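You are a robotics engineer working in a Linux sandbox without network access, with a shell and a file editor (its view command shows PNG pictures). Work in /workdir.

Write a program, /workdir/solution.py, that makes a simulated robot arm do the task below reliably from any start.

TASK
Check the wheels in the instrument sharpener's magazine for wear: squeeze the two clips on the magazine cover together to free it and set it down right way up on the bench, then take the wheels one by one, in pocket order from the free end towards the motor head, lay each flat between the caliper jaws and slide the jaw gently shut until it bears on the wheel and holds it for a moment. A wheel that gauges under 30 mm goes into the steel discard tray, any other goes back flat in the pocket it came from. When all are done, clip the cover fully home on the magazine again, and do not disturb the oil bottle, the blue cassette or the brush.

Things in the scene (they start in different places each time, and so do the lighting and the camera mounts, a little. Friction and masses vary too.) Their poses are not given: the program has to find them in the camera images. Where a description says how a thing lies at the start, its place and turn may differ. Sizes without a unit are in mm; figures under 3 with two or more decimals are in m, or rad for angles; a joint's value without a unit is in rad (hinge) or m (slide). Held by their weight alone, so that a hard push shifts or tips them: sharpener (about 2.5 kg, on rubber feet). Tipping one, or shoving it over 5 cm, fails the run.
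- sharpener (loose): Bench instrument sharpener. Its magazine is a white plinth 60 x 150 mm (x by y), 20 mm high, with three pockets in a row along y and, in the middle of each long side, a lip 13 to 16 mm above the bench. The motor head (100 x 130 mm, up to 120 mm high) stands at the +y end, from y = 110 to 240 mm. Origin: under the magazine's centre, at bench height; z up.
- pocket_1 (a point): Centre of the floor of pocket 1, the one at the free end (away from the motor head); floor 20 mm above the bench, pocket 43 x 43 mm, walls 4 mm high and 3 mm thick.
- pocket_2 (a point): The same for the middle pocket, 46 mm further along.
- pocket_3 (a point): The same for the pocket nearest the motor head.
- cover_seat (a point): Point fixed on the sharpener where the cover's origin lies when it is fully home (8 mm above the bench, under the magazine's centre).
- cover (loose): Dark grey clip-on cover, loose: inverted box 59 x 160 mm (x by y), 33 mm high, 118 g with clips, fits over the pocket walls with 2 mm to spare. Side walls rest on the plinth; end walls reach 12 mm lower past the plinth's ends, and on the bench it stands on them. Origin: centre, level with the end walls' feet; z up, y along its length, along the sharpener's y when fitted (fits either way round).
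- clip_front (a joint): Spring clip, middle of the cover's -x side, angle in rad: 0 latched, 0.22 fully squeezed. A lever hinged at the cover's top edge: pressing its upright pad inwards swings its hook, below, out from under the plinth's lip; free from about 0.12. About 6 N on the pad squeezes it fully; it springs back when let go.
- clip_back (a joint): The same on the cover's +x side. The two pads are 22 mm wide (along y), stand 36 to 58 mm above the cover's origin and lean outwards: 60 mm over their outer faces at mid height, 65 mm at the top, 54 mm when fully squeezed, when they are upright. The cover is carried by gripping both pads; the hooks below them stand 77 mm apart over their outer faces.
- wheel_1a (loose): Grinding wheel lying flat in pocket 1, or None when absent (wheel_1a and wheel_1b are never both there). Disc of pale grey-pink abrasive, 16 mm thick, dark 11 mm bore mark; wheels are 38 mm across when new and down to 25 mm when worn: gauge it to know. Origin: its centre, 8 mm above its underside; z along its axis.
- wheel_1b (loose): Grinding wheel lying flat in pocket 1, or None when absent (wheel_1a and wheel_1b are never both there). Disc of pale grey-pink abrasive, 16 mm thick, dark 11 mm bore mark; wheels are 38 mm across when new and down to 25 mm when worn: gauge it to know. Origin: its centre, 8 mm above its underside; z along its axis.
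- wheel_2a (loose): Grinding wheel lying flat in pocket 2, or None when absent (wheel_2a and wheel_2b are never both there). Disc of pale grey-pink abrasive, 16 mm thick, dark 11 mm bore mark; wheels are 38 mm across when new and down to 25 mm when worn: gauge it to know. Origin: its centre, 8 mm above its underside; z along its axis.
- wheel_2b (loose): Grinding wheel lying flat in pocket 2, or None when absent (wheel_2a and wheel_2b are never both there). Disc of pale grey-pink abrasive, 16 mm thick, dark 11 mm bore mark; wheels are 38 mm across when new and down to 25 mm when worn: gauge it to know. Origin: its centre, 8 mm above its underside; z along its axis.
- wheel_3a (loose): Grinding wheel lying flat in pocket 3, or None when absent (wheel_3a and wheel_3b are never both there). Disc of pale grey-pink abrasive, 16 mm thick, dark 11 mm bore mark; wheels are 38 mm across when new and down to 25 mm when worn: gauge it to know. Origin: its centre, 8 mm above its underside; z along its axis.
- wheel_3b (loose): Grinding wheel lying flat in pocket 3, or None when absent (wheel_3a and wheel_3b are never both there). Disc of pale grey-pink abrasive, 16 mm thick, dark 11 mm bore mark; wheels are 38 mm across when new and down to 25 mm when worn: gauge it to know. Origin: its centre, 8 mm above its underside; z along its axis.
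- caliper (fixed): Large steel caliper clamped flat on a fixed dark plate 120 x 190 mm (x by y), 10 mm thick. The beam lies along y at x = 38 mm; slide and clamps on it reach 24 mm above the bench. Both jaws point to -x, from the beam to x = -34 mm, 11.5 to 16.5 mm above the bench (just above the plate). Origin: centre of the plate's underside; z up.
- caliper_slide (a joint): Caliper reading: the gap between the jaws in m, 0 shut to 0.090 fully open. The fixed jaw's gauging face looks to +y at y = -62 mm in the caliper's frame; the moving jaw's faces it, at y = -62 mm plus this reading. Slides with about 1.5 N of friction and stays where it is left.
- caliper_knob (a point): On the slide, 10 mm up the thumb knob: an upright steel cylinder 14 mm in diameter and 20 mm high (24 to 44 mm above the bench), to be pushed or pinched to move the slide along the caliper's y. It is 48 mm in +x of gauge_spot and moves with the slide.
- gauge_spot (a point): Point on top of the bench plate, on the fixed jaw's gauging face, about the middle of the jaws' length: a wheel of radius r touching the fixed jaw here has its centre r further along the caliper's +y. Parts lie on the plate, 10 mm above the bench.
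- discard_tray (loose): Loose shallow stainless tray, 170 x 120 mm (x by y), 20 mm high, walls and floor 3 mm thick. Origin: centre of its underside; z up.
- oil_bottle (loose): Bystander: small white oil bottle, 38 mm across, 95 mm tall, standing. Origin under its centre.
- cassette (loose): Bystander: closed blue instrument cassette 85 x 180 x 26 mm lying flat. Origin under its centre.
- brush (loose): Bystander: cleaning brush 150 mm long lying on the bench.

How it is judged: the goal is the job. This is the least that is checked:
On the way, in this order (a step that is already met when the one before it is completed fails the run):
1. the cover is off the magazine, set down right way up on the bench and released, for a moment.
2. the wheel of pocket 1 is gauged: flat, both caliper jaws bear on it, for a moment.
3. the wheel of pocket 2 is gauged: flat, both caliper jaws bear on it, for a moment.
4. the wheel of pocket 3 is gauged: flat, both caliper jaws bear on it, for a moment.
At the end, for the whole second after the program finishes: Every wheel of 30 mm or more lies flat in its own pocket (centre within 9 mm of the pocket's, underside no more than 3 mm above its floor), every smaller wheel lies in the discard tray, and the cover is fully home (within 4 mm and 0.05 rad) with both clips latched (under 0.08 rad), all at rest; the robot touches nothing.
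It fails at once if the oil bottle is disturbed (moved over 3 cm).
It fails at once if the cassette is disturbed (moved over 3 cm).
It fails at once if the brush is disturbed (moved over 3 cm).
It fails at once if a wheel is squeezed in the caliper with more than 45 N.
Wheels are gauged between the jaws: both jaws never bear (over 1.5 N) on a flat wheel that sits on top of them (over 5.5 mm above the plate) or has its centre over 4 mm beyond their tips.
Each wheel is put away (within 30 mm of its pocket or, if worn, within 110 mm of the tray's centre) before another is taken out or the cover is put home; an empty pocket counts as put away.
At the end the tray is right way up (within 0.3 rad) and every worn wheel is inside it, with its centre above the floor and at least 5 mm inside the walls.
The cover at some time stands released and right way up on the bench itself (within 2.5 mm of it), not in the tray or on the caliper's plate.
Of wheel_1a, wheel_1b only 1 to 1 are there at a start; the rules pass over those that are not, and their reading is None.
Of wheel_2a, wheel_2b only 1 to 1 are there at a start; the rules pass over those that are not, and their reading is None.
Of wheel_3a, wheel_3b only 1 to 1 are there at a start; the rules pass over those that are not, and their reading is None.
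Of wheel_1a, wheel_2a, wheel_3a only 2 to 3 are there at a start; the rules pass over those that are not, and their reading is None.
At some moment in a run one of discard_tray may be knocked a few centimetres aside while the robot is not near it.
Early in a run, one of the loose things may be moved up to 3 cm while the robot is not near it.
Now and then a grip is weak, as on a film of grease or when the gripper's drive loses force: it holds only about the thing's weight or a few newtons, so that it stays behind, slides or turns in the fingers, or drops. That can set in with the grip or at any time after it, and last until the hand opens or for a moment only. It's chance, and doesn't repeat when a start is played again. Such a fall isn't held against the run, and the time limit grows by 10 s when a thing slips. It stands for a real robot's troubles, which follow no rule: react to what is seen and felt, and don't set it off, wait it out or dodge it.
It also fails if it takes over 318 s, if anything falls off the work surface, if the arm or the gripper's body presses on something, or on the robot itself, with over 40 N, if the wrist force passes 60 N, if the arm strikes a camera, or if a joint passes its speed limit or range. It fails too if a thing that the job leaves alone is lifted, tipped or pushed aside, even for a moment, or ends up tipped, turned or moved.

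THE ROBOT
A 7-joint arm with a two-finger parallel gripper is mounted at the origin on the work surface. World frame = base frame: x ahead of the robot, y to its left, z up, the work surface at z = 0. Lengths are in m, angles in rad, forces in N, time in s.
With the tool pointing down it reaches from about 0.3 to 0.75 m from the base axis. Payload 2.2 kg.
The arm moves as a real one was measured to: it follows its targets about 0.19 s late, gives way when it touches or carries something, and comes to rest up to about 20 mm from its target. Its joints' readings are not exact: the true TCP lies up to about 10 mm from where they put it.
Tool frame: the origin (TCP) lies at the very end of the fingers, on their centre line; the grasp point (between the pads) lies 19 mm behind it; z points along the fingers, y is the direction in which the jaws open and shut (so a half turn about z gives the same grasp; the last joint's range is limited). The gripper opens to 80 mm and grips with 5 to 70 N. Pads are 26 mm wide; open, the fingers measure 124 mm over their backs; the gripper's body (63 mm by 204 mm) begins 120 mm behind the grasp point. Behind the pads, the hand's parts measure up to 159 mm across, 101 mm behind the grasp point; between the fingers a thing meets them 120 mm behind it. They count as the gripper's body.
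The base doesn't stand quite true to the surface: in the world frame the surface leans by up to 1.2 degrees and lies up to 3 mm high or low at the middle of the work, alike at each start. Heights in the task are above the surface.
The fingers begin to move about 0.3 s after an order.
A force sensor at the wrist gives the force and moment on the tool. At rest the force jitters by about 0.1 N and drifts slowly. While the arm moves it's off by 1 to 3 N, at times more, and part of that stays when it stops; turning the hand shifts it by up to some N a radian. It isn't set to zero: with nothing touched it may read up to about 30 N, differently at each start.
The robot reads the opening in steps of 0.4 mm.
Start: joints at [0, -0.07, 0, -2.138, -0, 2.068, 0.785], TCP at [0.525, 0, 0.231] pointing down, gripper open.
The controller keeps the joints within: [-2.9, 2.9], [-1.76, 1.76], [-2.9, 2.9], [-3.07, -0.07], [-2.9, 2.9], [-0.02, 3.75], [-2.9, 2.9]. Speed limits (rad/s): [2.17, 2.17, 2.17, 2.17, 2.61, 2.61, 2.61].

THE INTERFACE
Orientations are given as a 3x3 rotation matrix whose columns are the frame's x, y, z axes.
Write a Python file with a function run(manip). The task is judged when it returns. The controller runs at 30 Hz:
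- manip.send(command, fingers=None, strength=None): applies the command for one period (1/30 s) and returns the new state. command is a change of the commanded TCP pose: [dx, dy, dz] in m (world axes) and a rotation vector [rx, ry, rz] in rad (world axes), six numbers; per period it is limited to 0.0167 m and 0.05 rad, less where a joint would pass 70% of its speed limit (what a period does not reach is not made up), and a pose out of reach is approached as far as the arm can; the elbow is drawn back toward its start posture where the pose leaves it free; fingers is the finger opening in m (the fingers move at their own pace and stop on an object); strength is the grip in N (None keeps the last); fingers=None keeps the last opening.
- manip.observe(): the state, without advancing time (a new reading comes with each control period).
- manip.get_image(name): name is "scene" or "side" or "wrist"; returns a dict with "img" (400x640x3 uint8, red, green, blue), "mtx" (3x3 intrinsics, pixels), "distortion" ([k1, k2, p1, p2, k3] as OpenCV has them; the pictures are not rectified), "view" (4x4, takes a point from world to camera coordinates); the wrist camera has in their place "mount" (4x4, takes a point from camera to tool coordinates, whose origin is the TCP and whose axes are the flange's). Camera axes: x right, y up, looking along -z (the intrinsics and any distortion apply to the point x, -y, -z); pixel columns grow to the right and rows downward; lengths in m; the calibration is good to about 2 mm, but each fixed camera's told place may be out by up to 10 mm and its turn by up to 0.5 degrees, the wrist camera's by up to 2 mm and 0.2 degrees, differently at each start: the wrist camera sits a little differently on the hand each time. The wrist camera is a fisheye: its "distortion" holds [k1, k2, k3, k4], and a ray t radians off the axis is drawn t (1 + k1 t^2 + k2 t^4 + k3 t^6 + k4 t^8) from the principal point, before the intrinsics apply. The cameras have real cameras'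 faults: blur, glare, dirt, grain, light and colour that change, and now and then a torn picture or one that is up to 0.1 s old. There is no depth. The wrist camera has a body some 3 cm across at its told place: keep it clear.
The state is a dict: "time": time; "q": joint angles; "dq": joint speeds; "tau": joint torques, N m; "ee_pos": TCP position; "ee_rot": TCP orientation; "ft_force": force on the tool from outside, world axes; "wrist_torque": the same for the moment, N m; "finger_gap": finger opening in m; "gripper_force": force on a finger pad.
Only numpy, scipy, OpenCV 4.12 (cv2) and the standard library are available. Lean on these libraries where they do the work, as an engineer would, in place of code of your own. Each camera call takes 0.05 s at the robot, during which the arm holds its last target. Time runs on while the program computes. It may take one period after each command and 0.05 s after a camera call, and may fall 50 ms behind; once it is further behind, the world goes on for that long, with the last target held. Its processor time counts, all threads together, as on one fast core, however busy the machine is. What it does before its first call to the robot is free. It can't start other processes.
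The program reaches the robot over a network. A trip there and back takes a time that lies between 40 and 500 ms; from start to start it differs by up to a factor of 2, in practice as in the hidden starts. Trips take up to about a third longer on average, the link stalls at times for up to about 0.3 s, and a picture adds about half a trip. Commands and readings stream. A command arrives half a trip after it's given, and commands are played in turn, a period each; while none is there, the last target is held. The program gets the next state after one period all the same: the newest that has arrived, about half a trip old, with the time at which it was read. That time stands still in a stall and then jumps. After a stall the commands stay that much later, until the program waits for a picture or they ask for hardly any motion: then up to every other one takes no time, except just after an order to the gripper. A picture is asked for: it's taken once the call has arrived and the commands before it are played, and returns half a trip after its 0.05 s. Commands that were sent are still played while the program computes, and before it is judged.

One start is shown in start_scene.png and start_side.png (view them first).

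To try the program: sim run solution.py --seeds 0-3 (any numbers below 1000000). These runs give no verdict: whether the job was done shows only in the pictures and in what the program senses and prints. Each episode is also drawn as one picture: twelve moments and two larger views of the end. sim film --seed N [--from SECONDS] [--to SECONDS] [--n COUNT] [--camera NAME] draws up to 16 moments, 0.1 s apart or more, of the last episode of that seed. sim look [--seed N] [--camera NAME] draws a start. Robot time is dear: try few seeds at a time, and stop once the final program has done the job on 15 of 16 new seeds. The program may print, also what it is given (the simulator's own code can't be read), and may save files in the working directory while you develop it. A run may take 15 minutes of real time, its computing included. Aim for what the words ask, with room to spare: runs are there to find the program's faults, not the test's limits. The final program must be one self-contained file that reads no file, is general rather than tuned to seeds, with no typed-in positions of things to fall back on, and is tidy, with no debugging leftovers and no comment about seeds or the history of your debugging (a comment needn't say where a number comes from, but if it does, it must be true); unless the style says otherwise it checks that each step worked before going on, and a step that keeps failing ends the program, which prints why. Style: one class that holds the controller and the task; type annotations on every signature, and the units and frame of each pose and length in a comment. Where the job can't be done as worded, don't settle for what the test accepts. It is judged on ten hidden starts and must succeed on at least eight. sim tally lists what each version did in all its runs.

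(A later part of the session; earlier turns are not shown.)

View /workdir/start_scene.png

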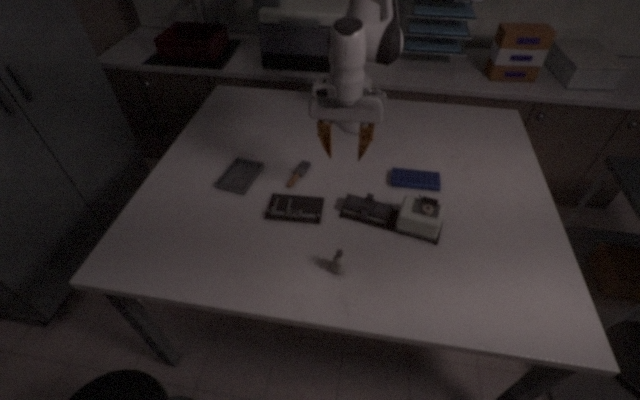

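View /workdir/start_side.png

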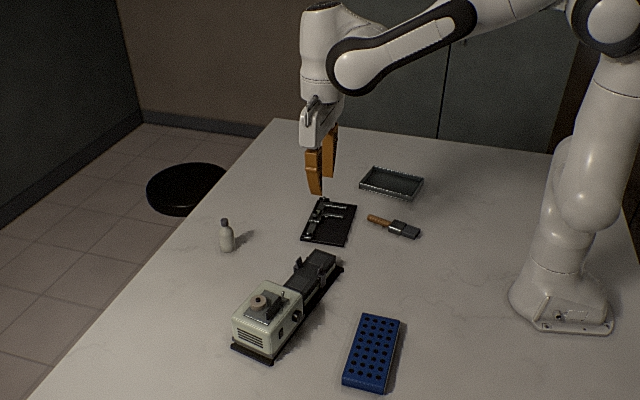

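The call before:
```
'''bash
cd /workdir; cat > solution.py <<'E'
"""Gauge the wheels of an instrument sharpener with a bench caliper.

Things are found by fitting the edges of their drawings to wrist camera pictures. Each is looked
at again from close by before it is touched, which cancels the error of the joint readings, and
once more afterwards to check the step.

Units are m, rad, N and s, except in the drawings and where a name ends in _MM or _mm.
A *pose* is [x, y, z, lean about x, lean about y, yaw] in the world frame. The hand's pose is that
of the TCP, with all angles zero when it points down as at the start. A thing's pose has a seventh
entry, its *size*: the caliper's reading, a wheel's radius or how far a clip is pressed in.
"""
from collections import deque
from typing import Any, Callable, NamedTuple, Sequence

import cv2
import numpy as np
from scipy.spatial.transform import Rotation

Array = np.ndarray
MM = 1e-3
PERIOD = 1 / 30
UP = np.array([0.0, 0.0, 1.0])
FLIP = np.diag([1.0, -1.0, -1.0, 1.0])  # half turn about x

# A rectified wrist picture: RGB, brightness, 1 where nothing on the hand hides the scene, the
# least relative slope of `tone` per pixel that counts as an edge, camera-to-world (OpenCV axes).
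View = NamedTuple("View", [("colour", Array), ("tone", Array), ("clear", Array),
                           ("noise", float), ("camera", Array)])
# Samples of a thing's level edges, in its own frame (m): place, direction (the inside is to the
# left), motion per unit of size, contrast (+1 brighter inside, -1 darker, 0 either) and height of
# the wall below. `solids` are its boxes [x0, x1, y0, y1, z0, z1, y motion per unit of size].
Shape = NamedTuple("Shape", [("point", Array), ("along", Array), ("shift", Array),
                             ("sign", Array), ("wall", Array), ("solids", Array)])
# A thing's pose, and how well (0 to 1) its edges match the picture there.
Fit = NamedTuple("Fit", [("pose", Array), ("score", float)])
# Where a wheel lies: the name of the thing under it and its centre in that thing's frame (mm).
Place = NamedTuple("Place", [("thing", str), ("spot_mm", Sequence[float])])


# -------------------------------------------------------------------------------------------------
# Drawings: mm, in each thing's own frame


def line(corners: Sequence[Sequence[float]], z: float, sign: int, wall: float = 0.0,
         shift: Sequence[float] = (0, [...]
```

HAND_MOMENT = np.array([-0.37, -0.12, 0])  # N m, weight times its place in the tool frame
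ARM_DELAY = 7  # periods from a command to the first reading that shows it
ARM_LAG = 0.19  # s
JOINT_STEP = 0.62 * PERIOD * np.array([2.17] * 4 + [2.61] * 3)  # rad, the most in one period
REACH = (0.28, 0.80)  # m from the base axis


def jacobians(joints: Array) -> tuple[Array, Array]:
    """The 6x7 Jacobians (world axes) of the TCP and of the flange."""
    link, axes, origins = np.eye(4), [], []
    for (a, d, alpha), angle in zip(LINKS, joints):
        ca, sa, c, s = np.cos(alpha), np.sin(alpha), np.cos(angle), np.sin(angle)
        link = link @ np.array([[c, -s, 0, a], [s * ca, c * ca, -sa, -d * sa],
                                [s * sa, c * sa, ca, d * ca], [0, 0, 0, 1]])
        axes.append(link[:3, 2])
        origins.append(link[:3, 3])
    tcp, flange = (np.hstack([np.cross(axes, origins[-1] + length * axes[-1] - origins), axes]).T
                   for length in (FLANGE_LENGTH + TOOL_LENGTH, FLANGE_LENGTH))
    return tcp, flange


def reachable_yaw(position: Array, yaw: float) -> float:
    """The hand's yaw at a position (m, world), less half a turn if the last joint needs that."""
    middle = np.arctan2(position[1], position[0]) + np.pi / 4
    offset = wrap(yaw - middle)
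    return middle + (offset if abs(offset) < 2.78 else wrap(offset, np.pi))


def within_reach(position: Array) -> Array:
    """The nearest position (m, world) that the hand reaches with ease."""
    radius = np.hypot(*position[:2])
    return np.array([*position[:2] * np.clip(radius, 0.32, 0.73) / radius, position[2]])


def base_axes(position: Array) -> Array:
    """The outward and the sideways direction from the base (columns, world xy) at a position."""
    x, y = position[:2] / np.hypot(*position[:2])
    return np.array([[x, -y], [y, x]])


# -------------------------------------------------------------------------------------------------
# The task

WORN_BELOW = 0.030  # m, caliper reading
SURVEY_POSITIONS = ((0.40, 0.05, 0.38), (0.60, 0.10, 0.36), (0.54, -0.32, 0.36))  # m, world, TCP
TRAVEL_HEIGHT = 0.118  # m, TCP above the bench: a carried wheel clears the oil bottle
HOVER = 0.045  # m, TCP above a wheel's centre while looking at it
POCKETS = [Place("sharpener", (0, y, 28)) for y in (-46, 0, 46)]
TRAY_PLACES = [Place("tray", (x, y, 11)) for x, y in ((0, 14), (-44, -14), (44, -14))]
JAW_OPEN, JAW_OPEN_ENOUGH = 0.056, 0.048  # m, caliper readings
WHEEL_GRIP_DEPTH = 0.0085  # m, fingertips below a wheel's top
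COVER_GRIP_MM = (0, 0, 41)  # TCP in the cover's frame
COVER_CARRY_HEIGHT = 0.055  # m, its origin above the bench: the hooks clear the wheels
FINGER_GIVE = 0.11 * MM  # m per N: the gap reads short by what the fingers bend
TRIES = 5


class WheelCheck:
    """The arm's controller and the wheel check that runs on it."""

    def __init__(self, manip: Any) -> None:
        self.manip = manip
        picture = manip.get_image("wrist")
        self.state = manip.observe()
        self.fresh = True  # whether the last period brought a new reading
        self.forces = deque([np.array(self.state["ft_force"])], maxlen=8)  # N, world axes
        # Hand poses as the joints read them (world frame, m and rad).
        self.reference = pose_of(self.tool_reading() @ FLIP, 0.0)  # where the hand should be
        self.command = self.reference  # the arm's target: the sum of the commands sent
        self.expected = self.reference  # the reference as late as the arm follows it
        self.in_transit = deque([self.reference] * ARM_DELAY, maxlen=ARM_DELAY)
        self.slip = np.zeros(7)  # share (-1 to 1) of each joint's friction being made up for
        self.bias = np.zeros(7)  # N m, further joint torque being made up for
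        # The gripper.
        self.opening, self.strength = 0.08, 20.0  # m, N
        self.held_gap: float | None = None  # m, finger gap when the present grip closed
        self.lost_at: Array | None = None  # m, world: the TCP when that grip came up empty
        # The camera.
        self.mount = picture["mount"] @ FLIP  # camera (OpenCV axes) to tool, m
        self.maps = cv2.fisheye.initUndistortRectifyMap(
            picture["mtx"], np.array(picture["distortion"], float), np.eye(3), PINHOLE,
            PICTURE_SIZE, cv2.CV_32FC1)
        # The lean (rad, about the base axes) that the joints read when the hand is square to the
        # bench, and the number of pictures it was taken from.
        self.lean, self.lean_count = np.zeros(2), 0
        # The scene: poses (world frame, m and rad) by name, as last seen.
        self.poses: dict[str, Array] = {}
        self.wheel = np.zeros(7)  # pose of the wheel that is being checked
        self.wheel_place: Place | None = None  # where it lies; None if it has gone astray
        self.other_wheels = list(POCKETS)

    def say(self, text: str) -> None:
        """Print a line of the job's record."""
        print(f"{self.state['time']:5.1f} s  {text}")

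    # ----- Moving -----

    def tool_reading(self) -> Array:
        """Tool-to-world as the joints read it."""
        tool = np.eye(4)
        tool[:3, :3], tool[:3, 3] = self.state["ee_rot"], self.state["ee_pos"]
        return tool

    def hand_reading(self) -> Array:
        """The hand's pose as the joints read it."""
        return pose_of(self.tool_reading() @ FLIP, self.reference[5])

    def tcp(self) -> Array:
        """The TCP's position (m, world)."""
        return np.array(self.state["ee_pos"])

    def tool(self) -> Array:
        """Tool-to-world with the lean error of the joint readings taken out."""
        tool = self.tool_reading()
        lean = base_axes(self.tcp()) @ self.lean
        tool[:3, :3] = Rotation.from_rotvec([*-lean, 0]).as_matrix() @ tool[:3, :3]
        return tool

    def bench(self) -> float:
        """The bench's height (m, world) at the sharpener."""
        return self.poses["sharpener"][2]

    def send(self, change: Array) -> None:
        """Play one period with a change of the arm's target (m and rad, world axes)."""
        before = self.state["time"]
        self.state = self.manip.send(change, fingers=self.opening, strength=self.strength)
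        self.fresh = self.state["time"] > before
        self.forces.append(np.array(self.state["ft_force"]))
        if (self.held_gap is not None and self.lost_at is None
                and self.state["finger_gap"] < self.held_gap - 5 * MM):
            self.lost_at = self.tcp()

    def track(self, reference: Array, feedback: bool = True) -> None:
        """Servo for one period towards a hand pose, making up for the joints' friction."""
        velocity = (reference - self.reference) / PERIOD
        self.reference = reference
        expected_velocity = (self.in_transit[0] - self.expected) / ARM_LAG
        self.expected = self.expected + expected_velocity * PERIOD
        self.in_transit.append(reference)
        jacobian, flange = jacobians(self.state["q"])
        inverse = np.linalg.pinv(jacobian)
        spring = JOINT_SPRING + flange.T @ FLANGE_SPRING @ flange
        # In fast moves the error tells more about the link's delay than about the arm.
        weight = feedback / (1 + (np.linalg.norm(expected_velocity[:3]) / 0.04) ** 2
                             + (expected_velocity[5] / 0.15) ** 2)
        error = weight * (self.expected - self.hand_reading())
        error_rate = weight * (expected_velocity - jacobian @ self.state["dq"])
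        behind = inverse @ (error + 0.14 * error_rate) * self.fresh
        behind -= np.clip(behind, -6e-4, 6e-4)
        # Each joint is leant on the way it has to go; one that still stays behind gets more.
        self.slip = np.clip(self.slip + 1300 * PERIOD * (behind + 0.2 * inverse @ velocity), -1, 1)
        stuck = self.slip * behind > 0.98 * np.abs(behind)
        self.bias += PERIOD * (stuck * (spring @ behind) - 0.15 * self.bias)
        hand_load = (HAND_WEIGHT * flange[2]
                     + np.cross(self.state["ee_rot"] @ HAND_MOMENT, UP) @ flange[3:])
        torque = 0.83 * JOINT_FRICTION * self.slip + self.bias + JOINT_LOAD + hand_load
        step = reference + jacobian @ np.linalg.solve(spring, torque) + 0.4 * error - self.command
        step /= max(1, np.abs(inverse @ step / JOINT_STEP).max(),
                    np.linalg.norm(step[:3]) / 0.016, np.linalg.norm(step[3:]) / 0.048)
        turn = matrix(self.command + step)[:3, :3] @ matrix(self.command)[:3, :3].T
        self.command = self.command + step
        self.send(np.concatenate([step[:3], Rotation.from_matrix(turn).as_rotvec()]))

    def wait(self, seconds: float) -> None:
        """Hold the arm's target, without correcting it."""
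        for _ in range(round(seconds / PERIOD)):
            self.send(np.zeros(6))

    def stay_here(self) -> None:
        """Take the hand's present pose as the reference, as after a contact has moved it."""
        self.reference = self.expected = self.hand_reading()
        self.in_transit.extend([self.reference] * ARM_DELAY)

    def ease_off(self) -> None:
        """After a touch, stop pressing."""
        self.stay_here()
        self.slip[:] = 0
        for _ in range(4):
            self.track(self.reference, feedback=False)

    def move(self, position: Array, yaw: float | None = None, lean: Sequence[float] = (0, 0),
             speed: float = 0.28) -> None:
        """Move the TCP straight to a position (m, world), at up to `speed` m/s."""
        if not REACH[0] < np.hypot(*position[:2]) < REACH[1]:
            raise RuntimeError(f"the place {np.round(position, 3)} m is out of reach")
        start = self.reference
        change = np.array([*position[:3], *(base_axes(position) @ self.lean + lean),
                           start[5] if yaw is None else yaw]) - start
        distance = np.linalg.norm(change[:3])
        cruise = max(distance / speed, abs(change[5]) / 1.25, np.linalg.norm(change[3:5]) / 0.3)
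        ramp = np.clip(np.sqrt(distance / 0.25) + abs(change[5]), 0.15, 0.5)
        ticks = np.arange(1, round((max(cruise, ramp) + ramp) / PERIOD) + 1)
        pace = np.minimum(np.minimum(ticks, ticks[::-1]), ramp / PERIOD)
        for share in np.cumsum(pace) / pace.sum():
            self.track(start + share * change)

    def settle(self, tolerance: float = 2 * MM, timeout: float = 1.8) -> None:
        """Servo until the hand is at rest within `tolerance` (m) of the reference."""
        recent: deque[Array] = deque(maxlen=4)
        for _ in range(round(timeout / PERIOD)):
            self.track(self.reference)
            if self.fresh:
                # Angles count as the distances they make at the ends of a held thing.
                recent.append((self.hand_reading() - self.reference) * [1, 1, 0.6, 0.03, 0.03, 0.1])
            if (len(recent) == 4 and np.linalg.norm(recent[-1]) < tolerance
                    and np.linalg.norm(recent[-1] - recent[0]) < 0.4 * MM):
                return

    def resting_force(self) -> Array:
        """The force reading (N, world axes) over the last few periods."""
        return np.median(self.forces, axis=0)

    def feel(self, position: Array, speed: float, limit: float, feedback: bool = True) -> bool:
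        """Move from rest towards a position (m, world); stop and return True at `limit` N."""
        baseline, start = self.resting_force(), self.reference
        change = np.concatenate([position[:3] - start[:3], np.zeros(3)])
        distance = max(np.linalg.norm(change), 0.1 * MM)
        count = max(1, round(distance / speed / PERIOD))
        for tick in range(1, count + 13):
            self.track(start + change * min(1, tick / count), feedback)
            force = (self.forces[-1] + self.forces[-2]) / 2 - baseline
            if -force @ change[:3] / distance > limit:
                return True
        return False

    def rise(self, height: float) -> None:
        """Go straight up to a height (m, world), if the TCP is below it."""
        if self.reference[2] < height - 2 * MM:
            lean = self.reference[3:5] - base_axes(self.reference) @ self.lean
            self.move(np.array([*self.reference[:2], height]), lean=lean)

    def travel(self, position: Array, yaw: float) -> None:
        """Go to a position (m, world) and come to rest; long ways lead over everything."""
        far = np.hypot(*(position[:2] - self.reference[:2])) > 0.11
        if far or abs(yaw - self.reference[5]) > 0.6:
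            height = self.bench() + TRAVEL_HEIGHT
            self.rise(height - 8 * MM)
            self.move(np.array([*position[:2], max(height, position[2])]), yaw)
        else:
            self.rise(position[2] - 10 * MM)
        if np.linalg.norm(position[:3] - self.reference[:3]) > 0.1 * MM:
            self.move(position, yaw)
        self.settle(3 * MM)

    def set_fingers(self, opening: float, strength: float) -> float:
        """Move the fingers with the arm held, wait until they stop and return their gap (m)."""
        self.opening, self.strength = opening, strength
        start, gaps = self.state["time"], deque(maxlen=4)
        first_gap = self.state["finger_gap"]
        while self.state["time"] < start + 2:
            self.send(np.zeros(6))
            gap = self.state["finger_gap"]
            if self.fresh and abs(gap - first_gap) > MM:
                gaps.append(gap)
            if abs(gap - opening) < 1.5 * MM or (len(gaps) == 4 and np.ptp(gaps) < 0.5 * MM):
                break
        return self.state["finger_gap"]

    def grip(self, strength: float) -> float:
        """Close the fingers, start watching the grip and return the width (m) of what they hold."""
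        self.held_gap, self.lost_at = None, None
        self.held_gap = self.set_fingers(0.0, strength)
        self.stay_here()
        return self.held_gap + FINGER_GIVE * self.state["gripper_force"]

    def release(self, opening: float) -> None:
        """Open the fingers to `opening` (m) where the hand is."""
        self.held_gap = None
        self.set_fingers(opening, self.strength)
        self.stay_here()

    # ----- Seeing -----

    def look(self) -> View:
        """Take a wrist picture."""
        picture = self.manip.get_image("wrist")
        self.state = self.manip.observe()
        return make_view(picture, self.maps, self.tool(), self.mount, self.state["finger_gap"])

    def learn_lean(self, view: View, shape: Shape, pose: Array) -> View:
        """Refine the lean error from a thing that stands level; return the view corrected."""
        fit = refine(view, shape, pose, LEANING)
        if fit.score < 0.7:
            return view
        before = self.tool()
        self.lean_count += 1
        self.lean += base_axes(self.tcp()).T @ fit.pose[3:5] / min(self.lean_count, 3)
        return view._replace(camera=self.tool() @ np.linalg.inv(before) @ view.camera)

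    def locate(self, name: str, shape: Shape | None = None, span: float = 0.016,
               learn: bool = False) -> View:
        """Update the pose of a level thing, expected within `span` (m), from a new picture.

        With `learn` the picture also serves to refine the lean error.
        """
        shape = shape or SHAPES[name]
        for attempt in range(TRIES):
            if attempt > 1:
                self.rise(self.tcp()[2] + 0.04)
                self.settle()
            view = self.look()
            guess = level_pose(self.poses[name], *self.poses[name][5:])
            fit = match(view, shape, guess, span + 0.02 * attempt, LEANING if learn else LEVEL)
            if learn:
                view = self.learn_lean(view, shape, fit.pose)
                fit = match(view, shape, level_pose(fit.pose, *fit.pose[5:]), 0.01)
            if fit.score > GOOD_FIT:
                self.poses[name] = level_pose(fit.pose, *fit.pose[5:])
                return view
        raise RuntimeError(f"cannot make out the {name}")

    def survey(self) -> list[View]:
        """Look the bench over from above and find the caliper, the sharpener and the tray."""
        views = []
        for position in SURVEY_POSITIONS:
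            self.move(np.array(position), 0.0, speed=0.35)
            self.settle(10 * MM)
            views.append(self.look())
        taken: list[tuple[Array, float]] = []
        for name, shape, turn in (("caliper", PLATE, 1.2), ("sharpener", CLOSED_SHARPENER, 1.2),
                                  ("tray", TRAY, np.pi / 2)):
            found = [search(view, shape, level_pose(view.camera[:3, 3] * (1, 1, 0) - (0.07, 0, 0)),
                            (0.22, 0.4), np.arange(-turn, turn, 0.08), 5 * MM, taken)
                     for view in views]
            best = int(np.argmax([fit.score for fit in found]))
            if found[best].score < 0.3:
                raise RuntimeError(f"cannot find the {name}")
            pose = refine(views[best], shape, found[best].pose, (0.01, 0.01, 0, 0, 0, 0.05, 0)).pose
            self.poses[name] = pose
            taken.append((pose, 0.10))
            if name == "sharpener":
                taken.append((to_world(pose, (0, 160, 0)), 0.10))
            self.say(f"{name} at {np.round(pose[:2], 3)} m, turned {pose[5]:.2f} rad")
        return views

    def hand_yaw(self, name: str) -> float:
        """The hand's yaw (rad) for work at a thing.

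        The fingers close across the magazine and across the caliper's beam, with the camera over
        the motor head and over the fixed jaw.
        """
        if name == "sharpener":
            return reachable_yaw(self.poses[name], self.poses[name][5] + np.pi / 2)
        return reachable_yaw(self.poses[name], self.poses["caliper"][5] - np.pi / 2)

    # ----- The cover -----

    def choose_parking(self, views: Sequence[View]) -> Array:
        """A pose for the cover on bare bench, with a clear way there from the magazine."""
        origin, step, half = self.poses["sharpener"], 4 * MM, np.array([95, 70])
        room_mm = room_map_mm(views, origin, half, step)
        outline_mm = np.array([(x, y) for x in (-40, 0, 40) for y in range(-80, 81, 20)])

        def room_at(x_mm: float, y_mm: float) -> float:
            cells = np.round((outline_mm + (x_mm, y_mm)) * MM / step).astype(int) + half
            return room_mm[cells[:, 1], cells[:, 0]].min()

        best, best_merit = None, -np.inf
        for x in (*range(-300, -120, 10), *range(130, 301, 10)):
            for y in range(-150, min(abs(x) // 4, 70), 10):
                position = to_world(origin, (x, y, 0))
                if room_at(x, y) < 10 or not 0.32 < np.hypot(*position[:2]) < 0.72:
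                    continue
                way = min(room_at(x * share, y * share)
                          for share in np.linspace(130 / abs(x), 1, 5))
                merit = min(room_at(x, y), 50) + min(way, 15) - 0.05 * np.hypot(x, y)
                if merit > best_merit:
                    best, best_merit = level_pose(position, origin[5]), merit
        if best is None:
            raise RuntimeError("there is no room on the bench for the cover")
        return best

    def seat(self, lift: float = 0.0) -> Array:
        """The cover's pose when it is `lift` (m) above home."""
        sharpener = self.poses["sharpener"]
        return level_pose(to_world(sharpener, (0, 0, 8)) + lift * UP, sharpener[5])

    def find_cover(self) -> View:
        """Hover over the cover, wherever it was left or has fallen, and update its pose."""
        self.opening = 0.08
        for attempt in range(TRIES):
            guess = self.poses["cover"]
            yaw = self.hand_yaw("sharpener")
            yaw += wrap(guess[5] + np.pi / 2 - yaw, np.pi)
            height = max(guess[2] + 0.105, self.bench() + 0.105 + 0.04 * attempt)
            self.travel(np.array([*guess[:2], height]) - 0.01 * heading(yaw), yaw)
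            view = self.look()
            fit = match(view, COVER, guess, 0.016, LEANING)
            if fit.score < 0.75:
                starts = [search(view, COVER, level_pose([*guess[:2], self.bench() + z], guess[5]),
                                 (0.12, 0.12), np.arange(-0.8, 0.81, 0.08), 4 * MM).pose
                          for z in (0, 0.015, 0.03)]
                fits = [refine(view, COVER, refine(view, COVER, start, ASKEW, reach).pose, ASKEW)
                        for start in starts for reach in (8, 16)]
                fit = max([fit, *fits], key=lambda candidate: candidate.score)
            if fit.score > GOOD_FIT:
                self.poses["cover"] = fit.pose
                if np.hypot(*(fit.pose[:2] - self.tcp()[:2])) < 0.035:
                    return view
        raise RuntimeError("cannot find the cover right way up")

    def grip_cover(self) -> bool:
        """Squeeze the clips of the cover, just seen from above, and lift it clear."""
        cover = self.poses["cover"]
        yaw = self.reference[5] + wrap(cover[5] + np.pi / 2 - self.reference[5], np.pi)
        self.move(to_world(cover, (0, 0, 66)), yaw, cover[3:5])
        self.settle(1.5 * MM)
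        if self.feel(to_world(cover, COVER_GRIP_MM), 0.04, 6):
            self.say("the fingers met something above the clips")
            self.ease_off()
            return False
        self.settle(1.5 * MM, 0.5)
        width = self.grip(30)
        if abs(width - 0.054) > 2.5 * MM:
            self.say(f"the clips are not squeezed: they measure {width / MM:.1f} mm")
        elif self.feel(self.tcp() + 0.018 * UP, 0.035, 10):
            self.say("the cover does not come free")
            self.ease_off()
        elif self.lost_at is not None:
            self.say("the cover stayed behind")
        else:
            self.rise(self.bench() + COVER_CARRY_HEIGHT + COVER_GRIP_MM[2] * MM)
            self.settle()
            return True
        self.release(0.08)
        return False

    def see_held_cover(self, view: View) -> Array | None:
        """The pose of the cover if it sits properly in the hand, else None."""
        hand = pose_of(self.tool() @ FLIP, self.reference[5])
        guess = np.array([*to_world(hand, -np.array(COVER_GRIP_MM)), *hand[3:5],
                          hand[5] - np.pi / 2, 0])
        fit = refine(view, COVER, guess, (0.003, 0.003, 0.004, 0.05, 0.05, 0.02, 0), 10)
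        offset_mm = to_local_mm(guess, fit.pose)
        if (self.lost_at is not None or fit.score < GOOD_FIT or abs(offset_mm[2]) > 7
                or np.hypot(*(fit.pose[3:5] - hand[3:5])) > 0.1
                or self.state["finger_gap"] > 0.056):
            return None
        return fit.pose

    def carry_cover(self, held: Array, target: Array) -> None:
        """Move the hand so that the cover, just seen at pose `held`, comes to pose `target`."""
        target = level_pose(target, held[5] + wrap(target[5] - held[5], np.pi))
        hand = pose_of(matrix(target) @ np.linalg.inv(matrix(held)) @ self.tool() @ FLIP,
                       self.reference[5])
        self.move(hand[:3], hand[5], hand[3:5], speed=0.15)

    def let_go_of_cover(self, meant: Array) -> None:
        """Open the hand, and note the cover at the pose `meant` or under the place where it fell."""
        if self.lost_at is not None:
            self.say("the cover slipped out of the fingers")
            meant = level_pose([*self.lost_at[:2], self.bench()], meant[5])
        self.poses["cover"] = meant
        self.release(0.08)

    def park_cover(self, parking: Array) -> None:
        """Stand the cover, which is in the hand, on the bench at the pose `parking`."""
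        held = self.see_held_cover(self.look())
        if held is not None:
            # The fingers centre the cover, so what it seems off centre is the camera's error.
            centred = self.tool()
            self.carry_cover(held, parking + [0, 0, COVER_CARRY_HEIGHT, 0, 0, 0, 0])
            self.mount[1, 3] -= apply(np.linalg.inv(centred), held[:3])[1]
            self.move(self.reference[:3] - (COVER_CARRY_HEIGHT - 0.016) * UP)
        elif self.lost_at is None:
            self.say("the cover has shifted in the fingers")
            self.rise(self.tcp()[2] + 0.02)
            self.move(np.array([*parking[:2], self.reference[2]]), self.hand_yaw("sharpener"),
                      speed=0.1)
        if self.lost_at is None:
            self.settle(3 * MM)
            self.feel(np.array([*self.reference[:2], parking[2] + 0.03]), 0.02, 3.5)
            self.ease_off()
        self.let_go_of_cover(parking)

    def seat_cover(self, parking: Array) -> None:
        """Lower the cover, which is in the hand, over the magazine and let its clips go."""
        for lift in (COVER_CARRY_HEIGHT - 0.008, 0.020, 0.019, 0.019, 0.019):
            view = self.look()
            held = self.see_held_cover(view)
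            if held is None:
                self.rise(self.bench() + COVER_CARRY_HEIGHT + COVER_GRIP_MM[2] * MM)
                self.settle()
                self.park_cover(parking)
                return
            if lift < 0.03:
                hide_thing(view, COVER, held)
                fit = match(view, SHARPENER_BASE, self.poses["sharpener"], 0.01,
                            (0.003, 0.003, 0.0003, 0, 0, 0.02, 0))
                if fit.score > GOOD_FIT:
                    self.poses["sharpener"] = fit.pose
                ends = to_local_mm(self.seat(), to_world(held, [(0, -80, 0), (0, 80, 0)]))
                if (np.abs(ends[:, 0]).max() < 0.8 and abs(ends[:, 1].sum()) < 1.6
                        and ends[:, 2].max() < 25):
                    break
            self.carry_cover(held, self.seat(lift))
            self.settle(0.8 * MM)
        self.feel(self.reference[:3] - 0.028 * UP, 0.016, 4)
        self.ease_off()
        self.let_go_of_cover(self.seat())

    def cover_is_home(self, view: View) -> bool:
        """Whether the cover, just seen in a view, is on its seat with both clips sprung back."""
        cover = self.poses["cover"]
        if np.linalg.norm(cover[:3] - self.seat()[:3]) > 0.006:
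            return False
        base = view._replace(clear=view.clear.copy())
        hide_thing(base, COVER, cover)
        sharpener = refine(base, SHARPENER_BASE, self.poses["sharpener"],
                           (0.003, 0.003, 0.0003, 0, 0, 0.02, 0)).pose
        offset_mm = to_local_mm(sharpener, cover) - (0, 0, 8)
        pressed_mm = [refine(view, CLIP, cover + [0, 0, 0, 0, 0, turn, 1.5 * MM],
                             (0,) * 6 + (0.003,), 5).pose[6] / MM for turn in (0, np.pi)]
        self.say(f"the cover is {np.round(offset_mm, 1)} mm from home, "
                 f"its clips are pressed in by {np.round(pressed_mm, 1)} mm")
        return bool(np.abs(offset_mm).max() < 2.8 and max(pressed_mm) < 1.8)

    def take_cover_off(self, views: Sequence[View]) -> Array:
        """Unclip the cover and stand it on the bench; return the pose it was given there."""
        self.opening = 0.08
        self.travel(to_world(self.poses["sharpener"], (0, -10, 120)), self.hand_yaw("sharpener"))
        self.locate("sharpener", CLOSED_SHARPENER, 0.04, learn=True)
        self.poses["cover"] = self.seat()
        parking = self.choose_parking(views)
        for _ in range(TRIES + 1):
            self.find_cover()
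            cover = self.poses["cover"]
            if (np.hypot(*(cover[:2] - parking[:2])) < 0.02 and abs(cover[2] - parking[2]) < 0.009
                    and np.hypot(*cover[3:5]) < 0.06):
                self.say("the cover stands on the bench")
                return parking
            if self.grip_cover():
                self.park_cover(parking)
        raise RuntimeError("cannot get the cover off the magazine and onto the bench")

    def put_cover_on(self, parking: Array) -> None:
        """Clip the cover home on the magazine."""
        for _ in range(TRIES + 1):
            if self.cover_is_home(self.find_cover()):
                return
            if self.grip_cover():
                self.seat_cover(parking)
        raise RuntimeError("cannot clip the cover home")

    # ----- The caliper -----

    def read_caliper(self, learn: bool = False) -> tuple[float, View]:
        """Update the caliper's pose from a new picture; return its reading (m) and the picture."""
        for _ in range(TRIES):
            view = self.locate("caliper", learn=learn)
            pose = self.poses["caliper"].copy()
            slide = search(view, SLIDE, level_pose(to_world(pose, (0, 45, 0)), pose[5]),
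                           (0, 0.046), [0], MM)
            pose[6] = to_local_mm(pose, slide.pose)[1] * MM
            fit = refine(view, CALIPER, pose, LEVEL[:6] + (0.003,))
            if fit.score > GOOD_FIT and slide.score > 0.2:
                self.poses["caliper"] = level_pose(fit.pose, *fit.pose[5:])
                return fit.pose[6], view
        raise RuntimeError("cannot read the caliper")

    def knob(self, height_mm: float) -> Array:
        """World position (m) on the thumb knob's axis, at a height above the bench."""
        caliper = self.poses["caliper"]
        return to_world(caliper, (38, caliper[6] / MM - 22, height_mm))

    def pinch_knob(self) -> None:
        """Take the thumb knob between the fingertips."""
        for _ in range(TRIES):
            self.opening = 0.03
            self.travel(self.knob(72) - 0.015 * heading(self.hand_yaw("caliper")),
                        self.hand_yaw("caliper"))
            self.read_caliper(learn=True)
            self.move(self.knob(50), self.hand_yaw("caliper"))
            self.settle()
            if self.feel(self.knob(31), 0.04, 6):
                self.ease_off()
            elif abs(self.grip(20) - 0.014) < 3 * MM:
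                return
            self.say("the fingers missed the knob")
            self.release(0.03)
        raise RuntimeError("cannot pinch the caliper's knob")

    def push_slide(self, reading: float, speed: float, limit: float) -> bool:
        """With the knob pinched, slide towards a reading (m); True if stopped by `limit` N."""
        caliper = self.poses["caliper"]
        way = (reading - caliper[6]) * heading(caliper[5] + np.pi / 2)
        return self.feel(self.tcp() + way, speed, limit, feedback=False)

    def open_jaw(self) -> None:
        """Slide the jaw open far enough for any wheel, and let go of the knob."""
        for _ in range(TRIES):
            if self.held_gap is None:
                self.pinch_knob()
            if self.push_slide(JAW_OPEN, 0.04, 25):
                self.ease_off()
            self.release(0.03)
            self.rise(self.knob(60)[2])
            self.settle(4 * MM)
            if self.read_caliper()[0] > JAW_OPEN_ENOUGH:
                return
            self.say("the jaw did not come open")
        raise RuntimeError("cannot open the caliper")

    def shut_jaw(self) -> float | None:
        """Slide the jaw gently onto the wheel; return the reading (m) if it held the wheel."""
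        self.pinch_knob()
        self.wait(0.2)
        baseline, diameter = self.resting_force(), 2 * self.wheel[6]
        self.push_slide(diameter - 0.02, 0.016, 6.5)
        self.wait(1.2)
        reading, view = self.read_caliper()
        caliper = self.poses["caliper"]
        force = (self.resting_force() - baseline) @ heading(caliper[5] + np.pi / 2)
        self.ease_off()
        between = level_pose(to_world(caliper, (-10, reading / MM / 2 - 62, 18)), 0, reading / 2)
        wheel = match_bore(view, between, 0.014)
        off_centre_mm = to_local_mm(caliper, wheel.pose)[1] - to_local_mm(caliper, between)[1]
        self.say(f"the jaw bears with {force:.1f} N at {reading / MM:.1f} mm "
                 f"{diameter / MM:.1f} {off_centre_mm:.1f} {wheel.score:.2f}")
        if (force < 5 or self.lost_at is not None or abs(reading - diameter) > 2.5 * MM
                or wheel.score < GOOD_FIT or abs(off_centre_mm) > 1.5):
            return None
        self.wheel = wheel.pose
        self.wheel_place = Place("caliper", to_local_mm(caliper, wheel.pose))
        return reading

    # ----- The wheels -----

    def position_of(self, place: Place) -> Array:
        """World position (m) of a place."""
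        return to_world(self.poses[place.thing], place.spot_mm)

    def look_at_place(self, place: Place) -> View:
        """Hover over a place and update the pose of the thing it is on."""
        in_tray = place.thing == "tray"
        height = TRAVEL_HEIGHT if in_tray else HOVER
        self.travel(self.position_of(place) + height * UP, self.hand_yaw(place.thing))
        return self.locate(place.thing, span=0.07 if in_tray else 0.016)

    def find_wheel(self) -> None:
        """Hover over the wheel that is being checked and update its pose."""
        self.opening = 2 * self.wheel[6] + 0.014
        if self.wheel_place is not None:
            for _ in range(2):
                view = self.look_at_place(self.wheel_place)
                self.wheel = level_pose(self.position_of(self.wheel_place), 0, self.wheel[6])
                fit = match_bore(view, self.wheel, 0.014)
                if fit.score > GOOD_FIT:
                    self.wheel = fit.pose
                    return
            self.say("the wheel is not where it was left")
            self.wheel_place = None
        self.hunt_wheel()

    def hunt_wheel(self) -> None:
        """Look for a wheel that has gone astray, round where it was last, and fix its pose."""
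        self.opening = 0.08
        yaw = reachable_yaw(self.wheel, self.reference[5])
        ahead, centre = heading(yaw), np.array([*self.wheel[:2], self.bench()])
        aside = np.cross(UP, ahead)
        others = [self.position_of(place) for place in self.other_wheels]
        self.rise(self.bench() + 0.14)
        for x, y in ((0, 0), (-0.17, 0), (0.17, 0), (0, 0.22), (0, -0.22), (-0.17, 0.22),
                     (0.17, 0.22), (0.17, -0.22), (-0.17, -0.22)):
            middle = within_reach(centre + (x - 0.04) * ahead + y * aside) + 0.04 * ahead
            self.travel(middle - 0.04 * ahead + 0.19 * UP, reachable_yaw(middle, yaw))
            view = self.look()
            hide_thing(view, OPEN_SHARPENER._replace(solids=OPEN_SHARPENER.solids[1:2]),
                       self.poses["sharpener"])
            found = spot_wheel(view, level_pose(middle + 0.015 * UP, yaw, self.wheel[6]), others)
            if found is not None and self.fix_wheel(found, yaw):
                return
        raise RuntimeError("cannot find the wheel lying flat anywhere near where it fell")

    def fix_wheel(self, guess: Array, yaw: float) -> bool:
        """Find the height of a wheel seen near a pose by viewing it from two sides."""
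        yaw, sightings = reachable_yaw(guess, yaw), []
        for back in (0.11, 0.0):
            over = np.array([*guess[:2], self.bench() + 0.135]) - back * heading(yaw)
            self.travel(within_reach(over), yaw)
            view = self.look()
            fit = match_bore(view, guess, 0.018)
            if fit.score < GOOD_FIT:
                return False
            guess = fit.pose
            sightings.append((view.camera[:3, 3], to_world(guess, (0, 0, 8))))
        self.wheel = level_pose(triangulate(sightings) - 0.008 * UP, 0, self.wheel[6])
        self.say(f"found the wheel at {np.round(self.wheel[:3], 3)} m")
        return -0.004 < self.wheel[2] - self.bench() < 0.075

    def free_yaw(self, attempt: int) -> float:
        """A hand yaw (rad) that leaves the fingers room beside a stray wheel; others on retries."""
        things = [(SHAPES[name], pose) for name, pose in self.poses.items()]
        things += [(WHEEL, level_pose(self.position_of(place))) for place in self.other_wheels]
        gap_mm, tip_mm = self.wheel[6] / MM + 6, 8 - WHEEL_GRIP_DEPTH / MM
        fingers_mm = [(x, side * (gap_mm + y), tip_mm + back) for side in (-1, 1)
                      for x in (-15, -7, 0, 7, 15) for y, back in [(-4, 0), *FINGER_PROFILE_MM[:6]]]

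        def crowding(yaw: float) -> float:
            points = to_world(level_pose(self.wheel, yaw), fingers_mm)
            blocked = np.maximum(height_under(things, points) + MM - points[:, 2], 0).sum()
            return blocked + 0.1 * MM * abs(yaw - self.reference[5])

        yaws = [reachable_yaw(self.wheel, self.reference[5] + turn)
                for turn in np.arange(-4, 4) * np.pi / 8]
        return sorted(yaws, key=crowding)[2 * attempt % len(yaws)]

    def pick_wheel(self, attempt: int) -> bool:
        """Take the wheel, just seen from above, by its rim and lift it."""
        self.opening = 2 * self.wheel[6] + 0.014
        if self.wheel_place is None:
            self.travel(self.wheel[:3] + 0.06 * UP, self.free_yaw(attempt))
            fit = match_bore(self.look(), self.wheel, 0.012)
            if fit.score < GOOD_FIT:
                return False
            self.wheel = fit.pose
        top = self.wheel[:3] + 0.008 * UP
        if self.wheel_place is not None and self.wheel_place.thing == "caliper":
            # A small wheel is taken a little off centre, to keep the pads off the fixed jaw.
            clear_mm = FINGER_HALF_WIDTH_MM + 2.5 - 62 - to_local_mm(self.poses["caliper"], top)[1]
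            top += np.clip(clear_mm, 0, 3) * MM * heading(self.poses["caliper"][5] + np.pi / 2)
        self.move(top + 0.007 * UP)
        self.settle()
        if self.feel(top - WHEEL_GRIP_DEPTH * UP, 0.03, 5):
            self.ease_off()
            if self.tcp()[2] > top[2] - 4 * MM:
                self.say("the fingers met something beside the wheel")
                self.wheel_place = None
                return False
        self.settle(1.2 * MM, 0.5)
        width = self.grip(20)
        if not 0.021 < width < 0.042:
            self.say(f"the fingers closed to {width / MM:.1f} mm, which is no wheel")
            self.release(0.054)
            self.wheel_place = None
            return False
        self.wheel[6] = width / 2
        self.grip_height = self.wheel[2] - self.tcp()[2]
        self.move(self.reference[:3] + 0.022 * UP, speed=0.08)
        self.wait(0.2)
        return True

    def lay_wheel(self, place: Place) -> bool:
        """Lay the wheel, which is in the hand, on a place; True if it came down level there."""
        level = False
        if self.lost_at is None:
            view = self.look_at_place(place)
            held = level_pose(self.tcp() + self.grip_height * UP)
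            fit = match_bore(view, held, 0.012)
            if fit.score > GOOD_FIT:
                held = fit.pose
            down = self.tcp() + self.position_of(place) - held[:3]
        if self.lost_at is None:
            self.move(down + (0.011 if fit.score > GOOD_FIT else 0.022) * UP)
            self.settle(0.9 * MM if place.thing == "sharpener" else 2 * MM)
            touched = self.feel(down - 0.008 * UP, 0.016, 3.5)
            self.ease_off()
            level = touched and abs(self.tcp()[2] - down[2]) < 3 * MM
            self.say(f"touch {touched} {(self.tcp() - down) / MM} held {(held[:3] - view.camera[:3,3]) * 0} {fit.score:.2f}")
        lost_at = self.lost_at
        self.release(2 * self.wheel[6] + 0.012)
        if lost_at is not None:
            self.say("the wheel slipped out of the fingers")
            self.wheel_place, self.wheel[:2] = None, lost_at[:2]
            return False
        self.wheel_place = place
        return level

    def lies_well(self, place: Place) -> bool:
        """Whether the wheel, as last seen, is clear of the walls or jaws round a place."""
        x, y, z = to_local_mm(self.poses[place.thing], self.wheel)
        radius = self.wheel[6] / MM
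        self.say(f"wheel in {place.thing} {x - place.spot_mm[0]:.1f} {y - place.spot_mm[1]:.1f}")
        if place.thing == "tray":
            return abs(x) < 72 and abs(y) < 47 and z < 30
        if place.thing == "caliper":
            return abs(x + 10) < 9 and radius - 1 < y + 62 < self.poses["caliper"][6] / MM - radius
        return max(abs(x - place.spot_mm[0]), abs(y - place.spot_mm[1])) < min(22 - radius, 5)

    def transfer_wheel(self, place: Place) -> None:
        """Move the wheel that is being checked to a place, and see that it lies there."""
        laid = False
        for attempt in range(TRIES + 2):
            self.find_wheel()
            laid &= self.wheel_place is not None
            if (laid or place.thing == "tray") and self.lies_well(place):
                return
            laid = self.pick_wheel(max(0, attempt - 1)) and self.lay_wheel(self.aim(place))
        raise RuntimeError(f"cannot lay the wheel flat on the {place.thing}")

    def aim(self, place: Place) -> Place:
        """A place, moved at the caliper so that the wheel comes down just off the fixed jaw."""
        if place.thing != "caliper":
            return place
        return Place("caliper", (-10, self.wheel[6] / MM - 57, 18))

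    def check_wheel(self, number: int) -> None:
        """Gauge the wheel of a pocket (1 to 3) and put it away."""
        pocket = POCKETS[number - 1]
        self.other_wheels.remove(pocket)
        self.wheel, self.wheel_place = level_pose(self.position_of(pocket), 0, 0.019), pocket
        for attempt in range(TRIES):
            if attempt % 2 == 0:
                self.transfer_wheel(Place("caliper", (-10, -40, 18)))
            reading = self.shut_jaw()
            self.open_jaw()
            if reading is not None:
                break
        else:
            raise RuntimeError(f"cannot gauge wheel {number}")
        worn = reading < WORN_BELOW
        self.say(f"wheel {number} gauges {reading / MM:.1f} mm: {'discard' if worn else 'keep'}")
        place = next(p for p in TRAY_PLACES if p not in self.other_wheels) if worn else pocket
        self.transfer_wheel(place)
        self.other_wheels.append(place)

    def do_job(self) -> None:
        """The whole job."""
        views = self.survey()
        self.travel(to_world(self.poses["caliper"], (10, 30, 120)), self.hand_yaw("caliper"))
        if self.read_caliper(learn=True)[0] < JAW_OPEN_ENOUGH:
            self.open_jaw()
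        parking = self.take_cover_off(views)
        for number in (1, 2, 3):
            self.check_wheel(number)
        self.put_cover_on(parking)
        self.say("done")


def run(manip: Any) -> None:
    """Do the wheel check; if a step keeps failing, stop and say why."""
    job = WheelCheck(manip)
    try:
        job.do_job()
    except RuntimeError as failure:
        job.say(f"stopped: {failure}")
E
python3 - <<'E'
s=open('/workdir/dev/tail.py').read()
s=s.replace("_LOG['steps'].append((st, s.job.reference.copy(), s.job.command.copy(), s.job.bias.copy(), fingers))","_LOG['steps'].append((st, s.job.reference.copy(), s.job.command.copy(), s.job.bias.copy(), fingers))")
open('/workdir/dev/tail.py','w').write(s)
E
cat > dev/go.sh <<'E'
#!/bin/bash
cd /workdir; cat solution.py dev/tail.py $2 > dev/try.py; sim run dev/try.py --seeds $1
E
chmod +x dev/go.sh; time dev/go.sh 1
```

```text
seed 1: ran (264.82 s, 1.77 s of it while the program computed)
  peaks (forces smoothed over 0.04 s; joint_speed as a share of its limit): {'wrist_N': 8.91, 'joint_speed': 0.56}
  printed:
      7.3 s  caliper at [ 0.52 -0.16] m, turned 0.05 rad
      7.3 s  sharpener at [0.632 0.202] m, turned 0.06 rad
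      7.3 s  tray at [ 0.437 -0.455] m, turned -1.44 rad
     37.2 s  the cover stands on the bench
     52.2 s  touch True [ 0.346 -0.045  1.314] held [ 0.  0. -0.] 0.93
     54.5 s  wheel in caliper 0.0 -5.0
     63.8 s  the jaw bears with 7.7 N at 26.2 mm 25.0 0.0 0.93
     66.8 s  wheel 1 gauges 26.2 mm: discard
     68.4 s  wheel in tray -252.5 94.3
     82.3 s  touch True [ 0.306  0.042 -2.28 ] held [ 0.  0. -0.] 0.93
     84.9 s  wheel in tray 0.9 5.3
    104.3 s  touch True [0.543 0.112 0.271] held [ 0.  0. -0.] 0.93
    107.0 s  wheel in caliper -0.1 -0.9
    115.5 s  the jaw bears with 7.7 N at 34.2 mm 33.2 0.0 0.93
    118.3 s  wheel 2 gauges 34.2 mm: keep
    133.8 s  touch True [ 0.803  0.169 -0.989] held [-0. -0. -0.] 0.93
    136.3 s  wheel in sharpener 2.3 -3.0
    151.2 s  touch False [ 1.126 -0.028 -5.323] held [ 0.  0. -0.] 0.93
    161.3 s  touch True [ 0.258 -0.281 -0.57 ] held [ 0.  0. -0.] 0.93
    163.7 s  wheel in caliper 0.1 -7.6
    173.5 s  the jaw bears with 8.0 N at 25.2 mm 21.9 0.1 0.93
    185.6 s  the jaw bears with 7.9 N at 25.2 mm 21.9 0.1 0.93
    198.6 s  touch True [ 0.01   0.221 -0.246] held [ 0.  0. -0.] 0.93
    201.0 s  wheel in caliper -0.5 -7.2
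    211.2 s  the jaw bears with 8.0 N at 25.1 mm 21.9 0.1 0.93
    223.4 s  the jaw bears with 7.9 N at 25.2 mm 21.9 0.1 0.93
    236.8 s  touch False [ 0.479  0.179 -5.709] held [ 0.  0. -0.] 0.93
    248.1 s  touch True [-0.282 -0.118 -0.254] held [ 0.  0. -0.] 0.93
    250.5 s  wheel in caliper -0.7 -7.5
    259.9 s  the jaw bears with 8.0 N at 25.2 mm 21.9 0.1 0.93
    262.9 s  stopped: cannot gauge wheel 3
    log dev/logs/002_32ab.pkl
seed 1 drawn, picture: /workdir/pics/film_5_1.png
1 run

real	3m16.504s
user	0m0.033s
sys	0m0.003s
```

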